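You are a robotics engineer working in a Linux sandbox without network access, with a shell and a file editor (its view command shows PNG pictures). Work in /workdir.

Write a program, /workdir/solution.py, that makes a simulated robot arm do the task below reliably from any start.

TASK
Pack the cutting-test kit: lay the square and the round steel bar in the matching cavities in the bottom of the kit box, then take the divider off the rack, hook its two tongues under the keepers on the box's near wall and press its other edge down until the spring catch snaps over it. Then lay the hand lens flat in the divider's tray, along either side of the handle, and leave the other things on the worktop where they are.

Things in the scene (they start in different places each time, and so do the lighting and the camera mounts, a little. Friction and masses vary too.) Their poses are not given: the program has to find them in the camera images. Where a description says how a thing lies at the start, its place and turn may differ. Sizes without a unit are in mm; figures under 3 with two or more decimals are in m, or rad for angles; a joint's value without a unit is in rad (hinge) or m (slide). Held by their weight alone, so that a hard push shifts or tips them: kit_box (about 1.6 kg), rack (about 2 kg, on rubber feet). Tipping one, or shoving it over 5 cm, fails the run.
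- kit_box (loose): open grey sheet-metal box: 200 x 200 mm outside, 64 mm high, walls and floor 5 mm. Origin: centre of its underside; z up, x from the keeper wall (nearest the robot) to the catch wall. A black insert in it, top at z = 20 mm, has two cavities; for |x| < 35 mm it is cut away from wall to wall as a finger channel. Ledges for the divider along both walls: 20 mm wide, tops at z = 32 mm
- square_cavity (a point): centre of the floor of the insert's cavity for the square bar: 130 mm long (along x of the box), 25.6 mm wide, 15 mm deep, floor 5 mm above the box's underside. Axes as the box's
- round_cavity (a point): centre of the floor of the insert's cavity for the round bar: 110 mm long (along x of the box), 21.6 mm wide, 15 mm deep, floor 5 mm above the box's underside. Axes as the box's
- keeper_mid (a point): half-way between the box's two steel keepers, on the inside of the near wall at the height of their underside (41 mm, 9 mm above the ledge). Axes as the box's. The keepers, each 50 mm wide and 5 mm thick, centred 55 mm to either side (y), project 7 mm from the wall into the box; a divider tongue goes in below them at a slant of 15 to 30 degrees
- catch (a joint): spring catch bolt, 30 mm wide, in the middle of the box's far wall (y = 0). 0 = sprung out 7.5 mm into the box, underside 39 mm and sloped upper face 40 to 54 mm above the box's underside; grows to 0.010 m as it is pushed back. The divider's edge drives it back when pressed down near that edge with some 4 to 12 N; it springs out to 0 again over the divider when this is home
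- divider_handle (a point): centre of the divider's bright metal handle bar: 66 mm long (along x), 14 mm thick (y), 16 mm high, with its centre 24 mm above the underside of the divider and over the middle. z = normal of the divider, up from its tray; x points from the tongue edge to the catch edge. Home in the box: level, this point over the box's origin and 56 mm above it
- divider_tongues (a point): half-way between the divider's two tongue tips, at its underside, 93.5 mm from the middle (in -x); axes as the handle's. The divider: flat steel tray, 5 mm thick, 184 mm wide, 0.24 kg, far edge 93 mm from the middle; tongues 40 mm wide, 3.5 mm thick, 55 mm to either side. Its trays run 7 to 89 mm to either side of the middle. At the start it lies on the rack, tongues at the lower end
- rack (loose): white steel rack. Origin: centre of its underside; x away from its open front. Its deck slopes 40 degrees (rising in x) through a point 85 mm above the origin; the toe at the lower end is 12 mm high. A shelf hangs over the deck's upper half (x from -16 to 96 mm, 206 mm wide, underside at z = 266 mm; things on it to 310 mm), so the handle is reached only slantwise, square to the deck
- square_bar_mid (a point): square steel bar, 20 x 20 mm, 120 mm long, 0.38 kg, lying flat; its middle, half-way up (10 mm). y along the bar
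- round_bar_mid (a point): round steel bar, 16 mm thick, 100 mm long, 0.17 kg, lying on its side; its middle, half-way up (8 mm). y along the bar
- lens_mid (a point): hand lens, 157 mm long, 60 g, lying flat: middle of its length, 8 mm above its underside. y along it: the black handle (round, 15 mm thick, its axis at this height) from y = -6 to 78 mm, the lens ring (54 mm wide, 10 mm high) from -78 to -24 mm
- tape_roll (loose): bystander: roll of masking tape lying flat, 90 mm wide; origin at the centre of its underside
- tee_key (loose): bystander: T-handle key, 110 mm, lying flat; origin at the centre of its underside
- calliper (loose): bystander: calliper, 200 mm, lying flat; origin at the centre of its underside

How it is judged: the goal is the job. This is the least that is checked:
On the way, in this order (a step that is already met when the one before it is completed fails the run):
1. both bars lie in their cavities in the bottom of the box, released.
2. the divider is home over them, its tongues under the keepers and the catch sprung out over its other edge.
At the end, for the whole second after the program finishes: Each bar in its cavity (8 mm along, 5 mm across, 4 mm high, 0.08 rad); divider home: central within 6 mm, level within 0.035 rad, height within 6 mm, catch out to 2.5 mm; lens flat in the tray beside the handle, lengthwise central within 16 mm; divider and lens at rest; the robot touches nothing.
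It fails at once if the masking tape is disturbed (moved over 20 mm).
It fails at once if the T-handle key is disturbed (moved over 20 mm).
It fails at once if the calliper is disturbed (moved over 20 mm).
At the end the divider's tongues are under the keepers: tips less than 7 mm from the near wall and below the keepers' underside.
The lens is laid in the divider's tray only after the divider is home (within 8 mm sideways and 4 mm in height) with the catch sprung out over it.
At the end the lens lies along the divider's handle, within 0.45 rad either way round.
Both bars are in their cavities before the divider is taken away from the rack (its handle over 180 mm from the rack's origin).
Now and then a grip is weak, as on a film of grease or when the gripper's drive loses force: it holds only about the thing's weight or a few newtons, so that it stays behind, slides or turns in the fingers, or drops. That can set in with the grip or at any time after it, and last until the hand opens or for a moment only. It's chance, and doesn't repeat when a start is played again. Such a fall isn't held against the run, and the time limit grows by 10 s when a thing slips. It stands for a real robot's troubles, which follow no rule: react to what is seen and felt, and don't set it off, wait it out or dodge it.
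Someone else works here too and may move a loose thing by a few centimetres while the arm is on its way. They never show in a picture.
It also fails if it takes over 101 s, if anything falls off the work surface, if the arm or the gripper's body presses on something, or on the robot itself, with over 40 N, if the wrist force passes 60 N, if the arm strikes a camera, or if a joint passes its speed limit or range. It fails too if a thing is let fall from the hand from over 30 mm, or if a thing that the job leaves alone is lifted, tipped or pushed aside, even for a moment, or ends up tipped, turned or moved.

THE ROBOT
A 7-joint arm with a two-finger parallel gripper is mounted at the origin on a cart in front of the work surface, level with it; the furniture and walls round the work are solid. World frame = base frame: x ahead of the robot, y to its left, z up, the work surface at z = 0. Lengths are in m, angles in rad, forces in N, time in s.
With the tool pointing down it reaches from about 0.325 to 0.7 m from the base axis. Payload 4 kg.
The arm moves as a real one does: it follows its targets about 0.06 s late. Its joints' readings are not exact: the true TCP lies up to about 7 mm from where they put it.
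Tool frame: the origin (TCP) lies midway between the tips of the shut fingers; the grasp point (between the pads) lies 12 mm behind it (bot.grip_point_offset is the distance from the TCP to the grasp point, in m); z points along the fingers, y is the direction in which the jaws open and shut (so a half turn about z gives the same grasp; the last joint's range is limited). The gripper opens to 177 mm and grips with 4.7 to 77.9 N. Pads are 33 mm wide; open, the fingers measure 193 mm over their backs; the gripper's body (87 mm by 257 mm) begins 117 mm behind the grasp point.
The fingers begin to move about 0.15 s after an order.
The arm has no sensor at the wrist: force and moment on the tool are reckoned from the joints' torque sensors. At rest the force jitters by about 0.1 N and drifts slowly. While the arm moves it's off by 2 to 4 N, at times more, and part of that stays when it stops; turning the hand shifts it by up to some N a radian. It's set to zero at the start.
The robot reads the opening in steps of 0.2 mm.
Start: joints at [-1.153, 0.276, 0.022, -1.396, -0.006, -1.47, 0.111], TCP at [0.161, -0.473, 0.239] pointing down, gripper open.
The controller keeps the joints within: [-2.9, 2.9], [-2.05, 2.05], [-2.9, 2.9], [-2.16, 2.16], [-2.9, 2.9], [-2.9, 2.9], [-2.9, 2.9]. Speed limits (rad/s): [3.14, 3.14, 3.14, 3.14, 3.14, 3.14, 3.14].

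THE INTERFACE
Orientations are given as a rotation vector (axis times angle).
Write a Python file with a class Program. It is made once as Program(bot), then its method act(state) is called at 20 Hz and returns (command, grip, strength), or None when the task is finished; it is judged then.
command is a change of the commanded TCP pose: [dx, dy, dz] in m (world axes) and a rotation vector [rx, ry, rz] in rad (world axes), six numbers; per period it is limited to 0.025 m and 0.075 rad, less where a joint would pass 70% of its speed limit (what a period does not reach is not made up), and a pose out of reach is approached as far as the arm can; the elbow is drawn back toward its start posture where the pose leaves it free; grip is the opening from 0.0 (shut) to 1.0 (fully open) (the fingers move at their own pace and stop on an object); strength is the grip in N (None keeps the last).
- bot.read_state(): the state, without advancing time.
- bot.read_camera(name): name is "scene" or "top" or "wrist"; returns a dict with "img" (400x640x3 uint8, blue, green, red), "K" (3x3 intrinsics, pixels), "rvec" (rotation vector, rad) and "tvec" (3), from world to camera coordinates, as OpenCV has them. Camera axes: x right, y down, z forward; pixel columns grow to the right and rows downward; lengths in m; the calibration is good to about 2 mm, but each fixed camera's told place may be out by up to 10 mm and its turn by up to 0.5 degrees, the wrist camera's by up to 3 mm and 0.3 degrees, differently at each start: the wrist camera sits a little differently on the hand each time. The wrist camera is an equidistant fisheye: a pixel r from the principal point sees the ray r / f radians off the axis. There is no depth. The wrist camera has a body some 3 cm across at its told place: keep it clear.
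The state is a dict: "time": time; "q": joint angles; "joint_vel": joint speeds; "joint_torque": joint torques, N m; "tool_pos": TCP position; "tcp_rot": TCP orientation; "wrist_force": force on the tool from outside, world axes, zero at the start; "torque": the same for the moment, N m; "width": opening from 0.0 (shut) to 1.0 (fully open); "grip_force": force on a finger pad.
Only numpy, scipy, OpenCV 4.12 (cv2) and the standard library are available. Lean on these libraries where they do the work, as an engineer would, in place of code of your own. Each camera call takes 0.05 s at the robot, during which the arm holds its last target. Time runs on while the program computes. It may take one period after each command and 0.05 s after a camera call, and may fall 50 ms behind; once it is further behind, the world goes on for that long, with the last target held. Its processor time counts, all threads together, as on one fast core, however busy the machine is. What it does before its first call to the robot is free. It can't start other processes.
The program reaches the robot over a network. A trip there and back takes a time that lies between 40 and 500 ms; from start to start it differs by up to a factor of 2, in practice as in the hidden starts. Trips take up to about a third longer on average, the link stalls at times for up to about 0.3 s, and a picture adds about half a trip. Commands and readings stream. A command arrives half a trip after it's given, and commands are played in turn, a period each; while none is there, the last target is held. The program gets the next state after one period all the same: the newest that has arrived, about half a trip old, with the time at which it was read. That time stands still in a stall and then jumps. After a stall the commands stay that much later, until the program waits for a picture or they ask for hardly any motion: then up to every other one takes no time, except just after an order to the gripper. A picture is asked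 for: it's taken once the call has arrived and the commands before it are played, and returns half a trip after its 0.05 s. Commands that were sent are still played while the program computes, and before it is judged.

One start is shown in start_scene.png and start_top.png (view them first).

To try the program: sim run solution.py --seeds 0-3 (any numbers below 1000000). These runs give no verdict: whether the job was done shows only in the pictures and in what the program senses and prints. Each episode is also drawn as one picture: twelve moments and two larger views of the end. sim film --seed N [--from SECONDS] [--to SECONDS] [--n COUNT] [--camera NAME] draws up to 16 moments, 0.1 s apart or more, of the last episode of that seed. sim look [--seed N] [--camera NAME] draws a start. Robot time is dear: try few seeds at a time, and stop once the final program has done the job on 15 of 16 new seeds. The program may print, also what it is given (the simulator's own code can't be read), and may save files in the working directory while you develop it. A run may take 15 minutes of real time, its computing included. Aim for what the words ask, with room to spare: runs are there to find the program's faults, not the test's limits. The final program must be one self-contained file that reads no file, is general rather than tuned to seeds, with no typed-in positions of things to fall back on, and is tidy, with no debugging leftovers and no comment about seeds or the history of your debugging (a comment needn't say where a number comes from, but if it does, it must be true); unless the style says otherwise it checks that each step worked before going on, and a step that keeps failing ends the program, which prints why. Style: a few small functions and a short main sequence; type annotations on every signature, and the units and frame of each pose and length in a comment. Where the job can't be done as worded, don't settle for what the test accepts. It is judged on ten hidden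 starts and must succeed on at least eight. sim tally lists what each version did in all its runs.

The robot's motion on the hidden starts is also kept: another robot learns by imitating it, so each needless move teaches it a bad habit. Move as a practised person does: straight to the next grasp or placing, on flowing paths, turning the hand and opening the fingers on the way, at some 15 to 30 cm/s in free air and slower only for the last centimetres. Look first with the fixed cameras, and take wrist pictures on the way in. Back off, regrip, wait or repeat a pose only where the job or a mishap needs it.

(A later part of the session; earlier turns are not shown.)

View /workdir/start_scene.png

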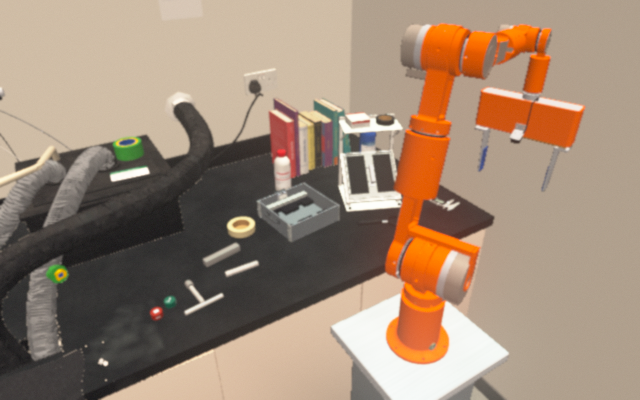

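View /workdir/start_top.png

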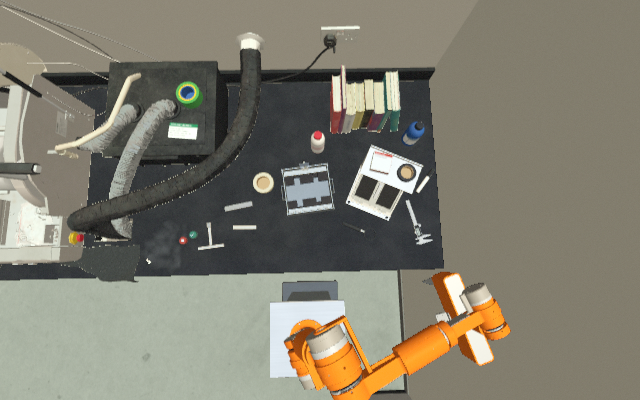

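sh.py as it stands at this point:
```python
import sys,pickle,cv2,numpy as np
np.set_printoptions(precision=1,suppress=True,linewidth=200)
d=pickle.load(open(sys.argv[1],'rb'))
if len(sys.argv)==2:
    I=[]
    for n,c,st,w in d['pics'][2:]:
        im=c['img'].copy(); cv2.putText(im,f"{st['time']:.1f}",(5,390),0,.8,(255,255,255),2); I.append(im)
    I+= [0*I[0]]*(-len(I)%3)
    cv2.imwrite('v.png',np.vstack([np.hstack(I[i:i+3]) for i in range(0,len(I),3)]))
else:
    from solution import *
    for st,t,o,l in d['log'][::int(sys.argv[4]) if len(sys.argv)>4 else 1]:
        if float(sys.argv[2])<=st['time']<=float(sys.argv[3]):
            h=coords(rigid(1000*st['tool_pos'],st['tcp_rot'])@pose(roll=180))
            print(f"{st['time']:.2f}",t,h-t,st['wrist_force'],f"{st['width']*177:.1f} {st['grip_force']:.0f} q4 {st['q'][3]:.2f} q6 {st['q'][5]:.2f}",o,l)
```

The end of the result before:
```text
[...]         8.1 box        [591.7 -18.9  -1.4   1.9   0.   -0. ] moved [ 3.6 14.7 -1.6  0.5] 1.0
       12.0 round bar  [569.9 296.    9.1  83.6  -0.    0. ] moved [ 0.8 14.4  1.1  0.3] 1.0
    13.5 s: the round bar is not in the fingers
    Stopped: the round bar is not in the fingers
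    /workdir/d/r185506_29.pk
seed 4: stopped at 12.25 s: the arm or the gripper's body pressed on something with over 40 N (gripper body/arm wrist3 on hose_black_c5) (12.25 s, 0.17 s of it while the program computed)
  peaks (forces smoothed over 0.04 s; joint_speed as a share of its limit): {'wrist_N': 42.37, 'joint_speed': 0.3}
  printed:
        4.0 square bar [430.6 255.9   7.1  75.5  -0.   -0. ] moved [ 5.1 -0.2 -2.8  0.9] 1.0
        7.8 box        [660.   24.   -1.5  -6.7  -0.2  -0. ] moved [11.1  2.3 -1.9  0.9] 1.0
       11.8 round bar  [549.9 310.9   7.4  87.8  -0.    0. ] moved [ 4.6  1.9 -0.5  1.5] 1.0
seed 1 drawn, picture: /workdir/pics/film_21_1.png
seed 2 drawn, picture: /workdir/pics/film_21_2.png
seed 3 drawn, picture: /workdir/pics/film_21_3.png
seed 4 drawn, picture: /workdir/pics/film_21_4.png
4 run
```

```bash
cd /workdir; python3 sh.py d/r185264_26.pk 4.2 6.2;  python3 sh.py d/r185506_29.pk 12 14; python3 sh.py d/r186347_28.pk 19.3 22 2; python3 - <<'E'
import pickle,cv2,numpy as np
L=lambda f:pickle.load(open(f,'rb'))['pics']
a,b,c=L('d/r185264_26.pk'),L('d/r185506_29.pk'),L('d/r186347_28.pk')
I=[a[2],b[4],b[5],c[4],c[7],c[8],c[9],c[10],c[13]]
I=[i[1]['img'] for i in I]
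cv2.imwrite('v.png',np.vstack([np.hstack(I[i:i+3]) for i in range(0,len(I),3)]))
E
```

View /workdir/v.png

View /workdir/pics/film_21_4.png

View /workdir/pics/film_21_2.png

```text
4.47 [592.5 233.2  76.1  92.8  -1.    0.8] [ 0.5 -0.9  0.8 -0.1 -0.  -0. ] [-5.2 -9.4 -1. ] 36.0 0 q4 -1.31 q6 -1.29 36.0 None
4.52 [592.9 233.3  74.7  92.9  -1.    0.8] [ 0.2 -1.1  2.2 -0.2 -0.1  0. ] [-5.5 -9.4 -0.6] 36.0 0 q4 -1.31 q6 -1.29 36.0 None
4.56 [593.7 233.7  72.3  93.   -0.9   0.7] [-0.6 -1.4  4.7 -0.3 -0.1  0.1] [-6.  -8.9  0.2] 36.0 0 q4 -1.31 q6 -1.29 36.0 None
4.62 [594.9 234.2  68.6  93.2  -0.8   0.6] [-1.8 -1.9  8.3 -0.5 -0.2  0.1] [-6.8 -9.1  0.8] 36.0 0 q4 -1.31 q6 -1.29 36.0 None
4.67 [596.5 234.9  63.8  93.4  -0.7   0.5] [-3.2 -2.6 13.  -0.7 -0.3  0.2] [-10.7 -10.5   3.9] 36.0 0 q4 -1.31 q6 -1.29 36.0 None
4.72 [598.3 235.6  58.2  93.7  -0.6   0.4] [-4.6 -3.5 18.2 -1.  -0.5  0.2] [-12.5 -12.8   6.5] 36.0 0 q4 -1.31 q6 -1.29 36.0 None
4.77 [600.1 236.4  52.2  94.   -0.4   0.3] [-5.2 -4.8 22.6 -1.4 -0.6  0.3] [-14.4 -15.7   4.9] 36.0 0 q4 -1.31 q6 -1.28 36.0 None
4.82 [598.7 234.2  60.1  93.5  -0.7   0.4] [-2.1 -3.4 11.9 -0.8 -0.3  0.1] [-16.9 -17.8   8.1] 36.0 0 q4 -1.31 q6 -1.27 36.0 None
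4.86 [597.3 231.9  68.1  92.9  -0.9   0.4] [ 1.  -1.9  0.9 -0.3 -0.1 -0. ] [-20.3 -22.    8. ] 36.0 0 q4 -1.31 q6 -1.27 36.0 None
4.91 [596.6 230.8  72.   92.7  -1.    0.5] [ 4.1 -1.9 -7.5 -0.1  0.1 -0.2] [-24.5 -24.9   8.8] 36.0 0 q4 -1.31 q6 -1.26 36.0 None
4.96 [596.6 230.8  72.   92.7  -1.    0.5] [  7.   -3.9 -12.6   0.1   0.   -0.3] [-20.  -24.6   4.6] 36.0 0 q4 -1.31 q6 -1.24 0.0 None
5.02 [596.6 230.8  72.   92.7  -1.    0.5] [  6.3  -3.9 -13.5   0.2   0.1  -0.2] [ -5.9 -13.9  -5.7] 36.0 0 q4 -1.31 q6 -1.24 0.0 None
5.06 [596.6 230.8  72.   92.7  -1.    0.5] [  3.6  -2.3 -10.1   0.1   0.2   0. ] [ -9.3 -13.1  -5.5] 36.0 0 q4 -1.31 q6 -1.25 0.0 None
5.12 [596.6 230.8  72.   92.7  -1.    0.5] [ 2.3 -1.3 -4.6 -0.1  0.1  0. ] [-10.1 -11.9  -2.9] 36.0 0 q4 -1.30 q6 -1.26 0.0 None
5.16 [596.6 230.8  72.   92.7  -1.    0.5] [ 2.2 -0.9 -2.8 -0.2  0.1 -0. ] [-11.5 -13.3   2.7] 36.0 0 q4 -1.30 q6 -1.26 0.0 None
5.22 [596.6 230.8  72.   92.7  -1.    0.5] [ 2.4 -0.8 -2.2 -0.2  0.1 -0.1] [-12.9 -13.9   3.2] 36.0 0 q4 -1.29 q6 -1.26 0.0 None
5.27 [596.6 230.8  72.   92.7  -1.    0.5] [ 2.4 -0.9 -2.  -0.2  0.1 -0.1] [ -9.5 -13.1   0.7] 32.7 0 q4 -1.29 q6 -1.26 0.0 None
5.31 [596.6 230.8  72.   92.7  -1.    0.5] [ 2.4 -1.  -1.9 -0.2  0.1 -0.1] [ -7.1 -11.6  -1. ] 26.6 0 q4 -1.29 q6 -1.26 0.0 None
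5.37 [596.6 230.8  72.   92.7  -1.    0.5] [ 2.3 -1.  -1.7 -0.2  0.1 -0.1] [ -7.1 -10.5  -1.3] 16.0 0 q4 -1.29 q6 -1.26 0.0 None
5.42 [596.6 230.8  72.   92.7  -1.    0.5] [ 2.2 -0.9 -1.5 -0.2  0.1 -0.1] [ -7.4 -10.4  -0.6] 6.8 0 q4 -1.29 q6 -1.26 0.0 None
5.47 [596.6 230.8  72.   92.7  -1.    0.5] [ 2.1 -0.9 -1.3 -0.2  0.1 -0.1] [ -6.8 -10.8  -1.7] 2.4 0 q4 -1.29 q6 -1.26 0.0 None
5.52 [596.6 230.8  72.   92.7  -1.    0.5] [ 2.  -0.8 -1.  -0.1  0.1 -0.1] [ -7.1 -10.2  -1.7] 0.7 0 q4 -1.29 q6 -1.26 0.0 None
5.57 [596.6 230.8  72.   92.7  -1.    0.5] [ 1.9 -0.8 -0.8 -0.1  0.1 -0.1] [-7.1 -9.9 -1.4] 0.4 0 q4 -1.28 q6 -1.26 0.0 None
5.62 [596.6 230.8  72.   92.7  -1.    0.5] [ 1.8 -0.7 -0.6 -0.1  0.1 -0.1] [ -6.9 -10.   -1.9] 0.4 0 q4 -1.28 q6 -1.26 0.0 None
5.67 [596.6 230.8  72.   92.7  -1.    0.5] [ 1.7 -0.7 -0.4 -0.1  0.1 -0.1] [ -6.6 -10.   -1.9] 0.4 0 q4 -1.28 q6 -1.26 0.0 None
5.72 [596.6 230.8  72.   92.7  -1.    0.5] [ 1.6 -0.6 -0.2 -0.1  0.1 -0.1] [ -6.3 -10.6  -1.7] 0.4 0 q4 -1.28 q6 -1.26 0.0 None
5.76 [596.6 230.8  72.   92.7  -1.    0.5] [ 1.5 -0.6  0.  -0.1  0.1 -0.1] [ -6.7 -10.7  -1.6] 0.4 0 q4 -1.28 q6 -1.26 0.0 None
5.82 [596.6 230.8  72.   92.7  -1.    0.5] [ 1.5 -0.5  0.2 -0.1  0.1 -0.1] [ -6.9 -10.7  -1.3] 0.4 0 q4 -1.28 q6 -1.26 0.0 None
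5.87 [596.6 230.8  72.   92.7  -1.    0.5] [ 1.4 -0.4  0.4 -0.1  0.1 -0.1] [ -7.2 -11.1  -1. ] 0.4 0 q4 -1.28 q6 -1.26 0.0 None
5.92 [596.6 230.8  72.   92.7  -1.    0.5] [ 1.4 -0.4  0.5 -0.1  0.1 -0.1] [ -7.7 -10.2  -1. ] 0.4 0 q4 -1.28 q6 -1.26 0.0 None
5.97 [596.6 230.8  72.   92.7  -1.    0.5] [ 1.4 -0.4  0.6 -0.1  0.1 -0.1] [ -7.5 -10.2  -1. ] 0.4 0 q4 -1.27 q6 -1.26 0.0 None
12.03 [569.1 281.8  76.3  83.4  -0.    0. ] [ 1.1 -6.5  1.7 -0.5 -0.3 -0. ] [-4.6 -5.1 -1.1] 36.0 0 q4 -1.30 q6 -1.25 36.0 None
12.07 [569.2 282.3  74.9  83.4  -0.    0. ] [ 0.9 -6.8  2.8 -0.5 -0.3  0. ] [-4.9 -7.1 -1.2] 36.0 0 q4 -1.30 q6 -1.25 36.0 None
12.12 [569.2 283.2  72.5  83.4  -0.    0. ] [ 0.6 -7.5  4.9 -0.5 -0.3  0. ] [-4.6 -6.3 -1.5] 36.0 0 q4 -1.30 q6 -1.25 36.0 None
12.18 [569.3 284.5  68.9  83.4  -0.    0. ] [ 0.3 -8.6  8.2 -0.6 -0.3  0.1] [-5.2 -7.1  0.2] 36.0 0 q4 -1.30 q6 -1.25 36.0 None
12.22 [569.4 286.3  64.1  83.4  -0.    0. ] [  0.1 -10.2  12.1  -0.7  -0.4   0.1] [-8.8 -8.8  0.8] 36.0 0 q4 -1.30 q6 -1.24 36.0 None
12.28 [569.5 288.3  58.5  83.5  -0.    0. ] [ -0.2 -12.1  16.1  -0.8  -0.4   0.1] [ -9.8 -10.8   2.3] 36.0 0 q4 -1.30 q6 -1.24 36.0 None
12.32 [569.4 283.5  64.   83.1  -0.2   0.1] [-0.1 -7.3  8.3 -0.6 -0.3  0.1] [-14.6 -15.5   3.5] 36.0 0 q4 -1.30 q6 -1.24 36.0 None
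12.38 [569.4 278.6  69.5  82.7  -0.4   0.1] [ 0.3 -2.5 -0.6 -0.5 -0.2  0. ] [-19.6 -19.    8. ] 36.0 0 q4 -1.30 q6 -1.23 36.0 None
12.43 [569.4 276.2  72.3  82.5  -0.5   0.1] [ 0.6 -0.4 -8.  -0.5 -0.2  0. ] [-20.2 -22.8   5.8] 36.0 0 q4 -1.30 q6 -1.23 36.0 None
12.47 [569.4 276.2  72.3  82.5  -0.5   0.1] [ -0.2  -0.8 -10.6  -0.4  -0.3   0.3] [-11.2 -11.3 -10.3] 36.0 0 q4 -1.30 q6 -1.23 0.0 None
12.53 [569.4 276.2  72.3  82.5  -0.5   0.1] [-0.4 -1.  -8.5 -0.2 -0.2  0.3] [-6.3 -2.6 -3.7] 36.0 0 q4 -1.30 q6 -1.23 0.0 None
12.57 [569.4 276.2  72.3  82.5  -0.5   0.1] [ 0.7 -1.9 -5.2 -0.1 -0.1  0.2] [-0.1 -0.3 -3.2] 36.0 0 q4 -1.30 q6 -1.23 0.0 None
12.62 [569.4 276.2  72.3  82.5  -0.5   0.1] [ 1.7 -2.4 -3.  -0.2 -0.1  0. ] [-1.6 -4.1 -3.2] 36.0 0 q4 -1.29 q6 -1.24 0.0 None
12.68 [569.4 276.2  72.3  82.5  -0.5   0.1] [ 1.2 -2.1 -2.8 -0.2 -0.1  0.1] [-2.5 -4.8 -3.8] 36.0 0 q4 -1.29 q6 -1.24 0.0 None
12.72 [569.4 276.2  72.3  82.5  -0.5   0.1] [ 0.4 -1.5 -2.7 -0.1 -0.1  0.1] [-3.5 -5.1 -3.2] 34.5 0 q4 -1.29 q6 -1.24 0.0 None
12.78 [569.4 276.2  72.3  82.5  -0.5   0.1] [ 0.  -1.2 -2.6 -0.1 -0.1  0.1] [-4.  -4.4 -2.5] 27.9 0 q4 -1.29 q6 -1.24 0.0 None
12.82 [569.4 276.2  72.3  82.5  -0.5   0.1] [-0.2 -1.  -2.4 -0.1 -0.1  0.1] [-4.3 -3.8 -2.4] 19.1 0 q4 -1.29 q6 -1.24 0.0 None
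12.88 [569.4 276.2  72.3  82.5  -0.5   0.1] [-0.3 -0.9 -2.  -0.1 -0.1  0.1] [-4.5 -3.8 -3.1] 9.5 0 q4 -1.29 q6 -1.24 0.0 None
12.93 [569.4 276.2  72.3  82.5  -0.5   0.1] [-0.3 -0.7 -1.7 -0.1 -0.1  0.1] [-4.1 -4.5 -4.1] 3.3 0 q4 -1.29 q6 -1.24 0.0 None
12.97 [569.4 276.2  72.3  82.5  -0.5   0.1] [-0.4 -0.6 -1.4 -0.  -0.1  0.1] [-3.4 -4.3 -4.9] 1.1 0 q4 -1.29 q6 -1.24 0.0 None
13.03 [569.4 276.2  72.3  82.5  -0.5   0.1] [-0.4 -0.5 -1.2 -0.  -0.1  0.1] [-4.1 -3.9 -4.4] 0.6 0 q4 -1.29 q6 -1.24 0.0 None
13.07 [569.4 276.2  72.3  82.5  -0.5   0.1] [-0.4 -0.5 -1.  -0.  -0.1  0.1] [-4.4 -4.2 -4.8] 0.4 0 q4 -1.29 q6 -1.24 0.0 None
13.12 [569.4 276.2  72.3  82.5  -0.5   0.1] [-0.4 -0.4 -0.8 -0.  -0.1  0.1] [-4.9 -4.8 -4.1] 0.4 0 q4 -1.29 q6 -1.24 0.0 None
13.18 [569.4 276.2  72.3  82.5  -0.5   0.1] [-0.4 -0.4 -0.6 -0.  -0.   0.1] [-4.6 -4.2 -4.5] 0.4 0 q4 -1.29 q6 -1.24 0.0 None
13.22 [569.4 276.2  72.3  82.5  -0.5   0.1] [-0.3 -0.3 -0.4 -0.  -0.   0. ] [-4.6 -4.9 -4.2] 0.4 0 q4 -1.29 q6 -1.24 0.0 None
13.28 [569.4 276.2  72.3  82.5  -0.5   0.1] [-0.3 -0.3 -0.2 -0.  -0.   0. ] [-5.2 -5.4 -4.6] 0.4 0 q4 -1.29 q6 -1.24 0.0 None
13.32 [569.4 276.2  72.3  82.5  -0.5   0.1] [-0.2 -0.3  0.  -0.  -0.   0. ] [-5.3 -4.1 -4.9] 0.4 0 q4 -1.28 q6 -1.24 0.0 None
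13.38 [569.4 276.2  72.3  82.5  -0.5   0.1] [-0.1 -0.3  0.2 -0.  -0.   0. ] [-3.9 -4.3 -5.7] 0.4 0 q4 -1.28 q6 -1.24 0.0 None
13.43 [569.4 276.2  72.3  82.5  -0.5   0.1] [-0.1 -0.2  0.4 -0.   0.  -0. ] [-4.9 -4.8 -4.9] 0.4 0 q4 -1.28 q6 -1.24 0.0 None
13.47 [569.4 276.2  72.3  82.5  -0.5   0.1] [-0.  -0.2  0.6 -0.   0.  -0. ] [-4.9 -4.7 -4.5] 0.4 0 q4 -1.28 q6 -1.24 0.0 None
19.56 [ 594.8 -238.9  149.9  -11.3   40.     0. ] [-1.3  1.8  2.6  0.   0.1  0.1] [0.7 3.1 0.4] 36.0 0 q4 -1.94 q6 -0.32 36.0 None
19.67 [ 600.2 -241.   147.   -11.3   40.    -0. ] [-6.6  3.7  4.8 -0.   0.1  0.1] [-0.9  4.2  0.9] 36.0 0 q4 -1.94 q6 -0.32 36.0 None
19.76 [ 609.4 -244.7  142.1  -11.2   40.    -0. ] [-15.6   7.    6.8  -0.1  -0.1   0. ] [-1.5  3.9  0.4] 36.0 0 q4 -1.94 q6 -0.32 36.0 None
19.87 [ 620.  -249.   136.3  -11.1   40.    -0. ] [-20.5   9.5   8.3  -0.1  -0.2   0.1] [-0.2  3.3  0.5] 36.0 0 q4 -1.93 q6 -0.32 36.0 None
19.96 [ 630.5 -253.   130.   -11.1   40.    -0. ] [-21.3  10.5  10.7   0.   -0.1   0. ] [-1.2  5.   1.3] 36.0 0 q4 -1.91 q6 -0.31 36.0 None
20.06 [ 640.1 -256.1  122.5  -11.    40.    -0. ] [-19.9   8.8  12.7   0.   -0.1   0. ] [-3.   4.4  0.5] 36.0 0 q4 -1.88 q6 -0.30 36.0 None
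20.17 [ 647.8 -258.   114.5  -11.    40.    -0. ] [-16.2   5.4  14.    0.   -0.1  -0. ] [-0.9  3.9  2. ] 36.0 0 q4 -1.86 q6 -0.30 36.0 None
20.27 [ 653.2 -259.1  108.2  -11.    40.    -0. ] [-12.4   2.5  13.   -0.   -0.   -0. ] [0.9 3.2 0.6] 36.0 0 q4 -1.84 q6 -0.29 36.0 None
20.37 [ 656.6 -259.8  104.   -11.    40.    -0. ] [-8.9  0.3  9.2 -0.1 -0.   0. ] [0.4 5.3 1. ] 36.0 0 q4 -1.83 q6 -0.27 36.0 None
20.46 [ 658.7 -260.2  101.5  -11.    40.    -0. ] [-6.3 -0.7  5.9 -0.2 -0.1  0. ] [0.3 2.4 0.5] 36.0 0 q4 -1.83 q6 -0.26 36.0 None
20.57 [ 659.7 -260.4  100.3  -11.    40.    -0. ] [-3.2 -0.4  2.9 -0.1 -0.   0. ] [0.9 3.  2. ] 36.0 0 q4 -1.82 q6 -0.25 36.0 None
20.66 [ 659.9 -260.4  100.1  -11.    40.    -0. ] [-1.2 -0.2  1.1 -0.1  0.   0.1] [0.3 1.2 2.2] 36.0 0 q4 -1.82 q6 -0.25 36.0 None
20.76 [ 659.9 -260.4  100.1  -11.    40.    -0. ] [-0.1 -0.   0.  -0.1  0.   0.1] [-2.1  1.9  3.2] 36.0 0 q4 -1.82 q6 -0.25 0.0 None
20.86 [ 659.9 -260.4  100.1  -11.    40.    -0. ] [ 0.3 -0.  -0.  -0.   0.   0. ] [-1.7  2.4  1.8] 36.0 0 q4 -1.82 q6 -0.25 0.0 None
20.96 [ 659.9 -260.4  100.1  -11.    40.    -0. ] [ 0.5 -0.1  0.1 -0.   0.   0. ] [-1.2  2.8  1.6] 36.0 0 q4 -1.82 q6 -0.25 0.0 None
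21.06 [ 659.9 -260.4  100.1  -11.    40.    -0. ] [ 0.7 -0.2  0.2  0.   0.1 -0. ] [-1.  2.  2.] 31.8 0 q4 -1.82 q6 -0.24 0.0 None
21.17 [ 659.8 -260.4  100.2  -11.    40.    -0. ] [ 1.  -0.3  0.1  0.   0.1 -0. ] [ 0.  -0.6  1.3] 13.8 70 q4 -1.82 q6 -0.24 0.0 divider
21.27 [ 658.5 -260.1  101.8  -11.    40.    -0. ] [ 2.3 -0.5 -1.5  0.   0.   0. ] [-2.4  3.2  3.1] 13.8 70 q4 -1.82 q6 -0.24 0.0 divider
21.36 [ 653.3 -259.1  108.1  -11.    40.    -0. ] [ 7.5 -1.5 -7.8  0.   0.   0. ] [-3.7  3.8  4.9] 13.8 70 q4 -1.82 q6 -0.24 0.0 divider
21.46 [ 642.4 -256.7  121.   -10.9   40.    -0. ] [ 17.6  -3.8 -20.2  -0.    0.1  -0. ] [1.  3.5 0. ] 13.8 30 q4 -1.82 q6 -0.24 0.0 divider
21.57 [ 626.6 -251.7  138.   -10.7   39.7   -0. ] [ 27.2  -6.8 -31.   -0.3   0.3   0. ] [ 4.3  2.4 -2. ] 13.8 70 q4 -1.83 q6 -0.26 0.0 divider
21.66 [ 608.4 -243.5  155.2  -10.    39.    -0. ] [ 34.4 -12.3 -36.2  -1.    0.9   0.1] [ 0.6  3.3 -2.4] 13.8 70 q4 -1.85 q6 -0.28 0.0 divider
21.77 [ 589.4 -233.1  171.1   -8.9   38.    -0. ] [ 35.7 -18.3 -33.5  -1.7   1.5   0. ] [ 2.7  3.6 -1. ] 13.8 70 q4 -1.87 q6 -0.32 0.0 divider
21.86 [ 570.6 -222.1  186.4   -7.8   36.9   -0. ] [ 38.  -22.3 -32.4  -2.2   2.1  -0. ] [-0.9  3.3 -1. ] 13.8 70 q4 -1.88 q6 -0.37 0.0 divider
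21.96 [ 555.9 -209.4  197.9   -6.6   35.6    0. ] [ 33.8 -24.4 -27.5  -2.4   2.4  -0. ] [-1.2  4.6 -3.2] 13.8 70 q4 -1.89 q6 -0.44 0.0 divider
```

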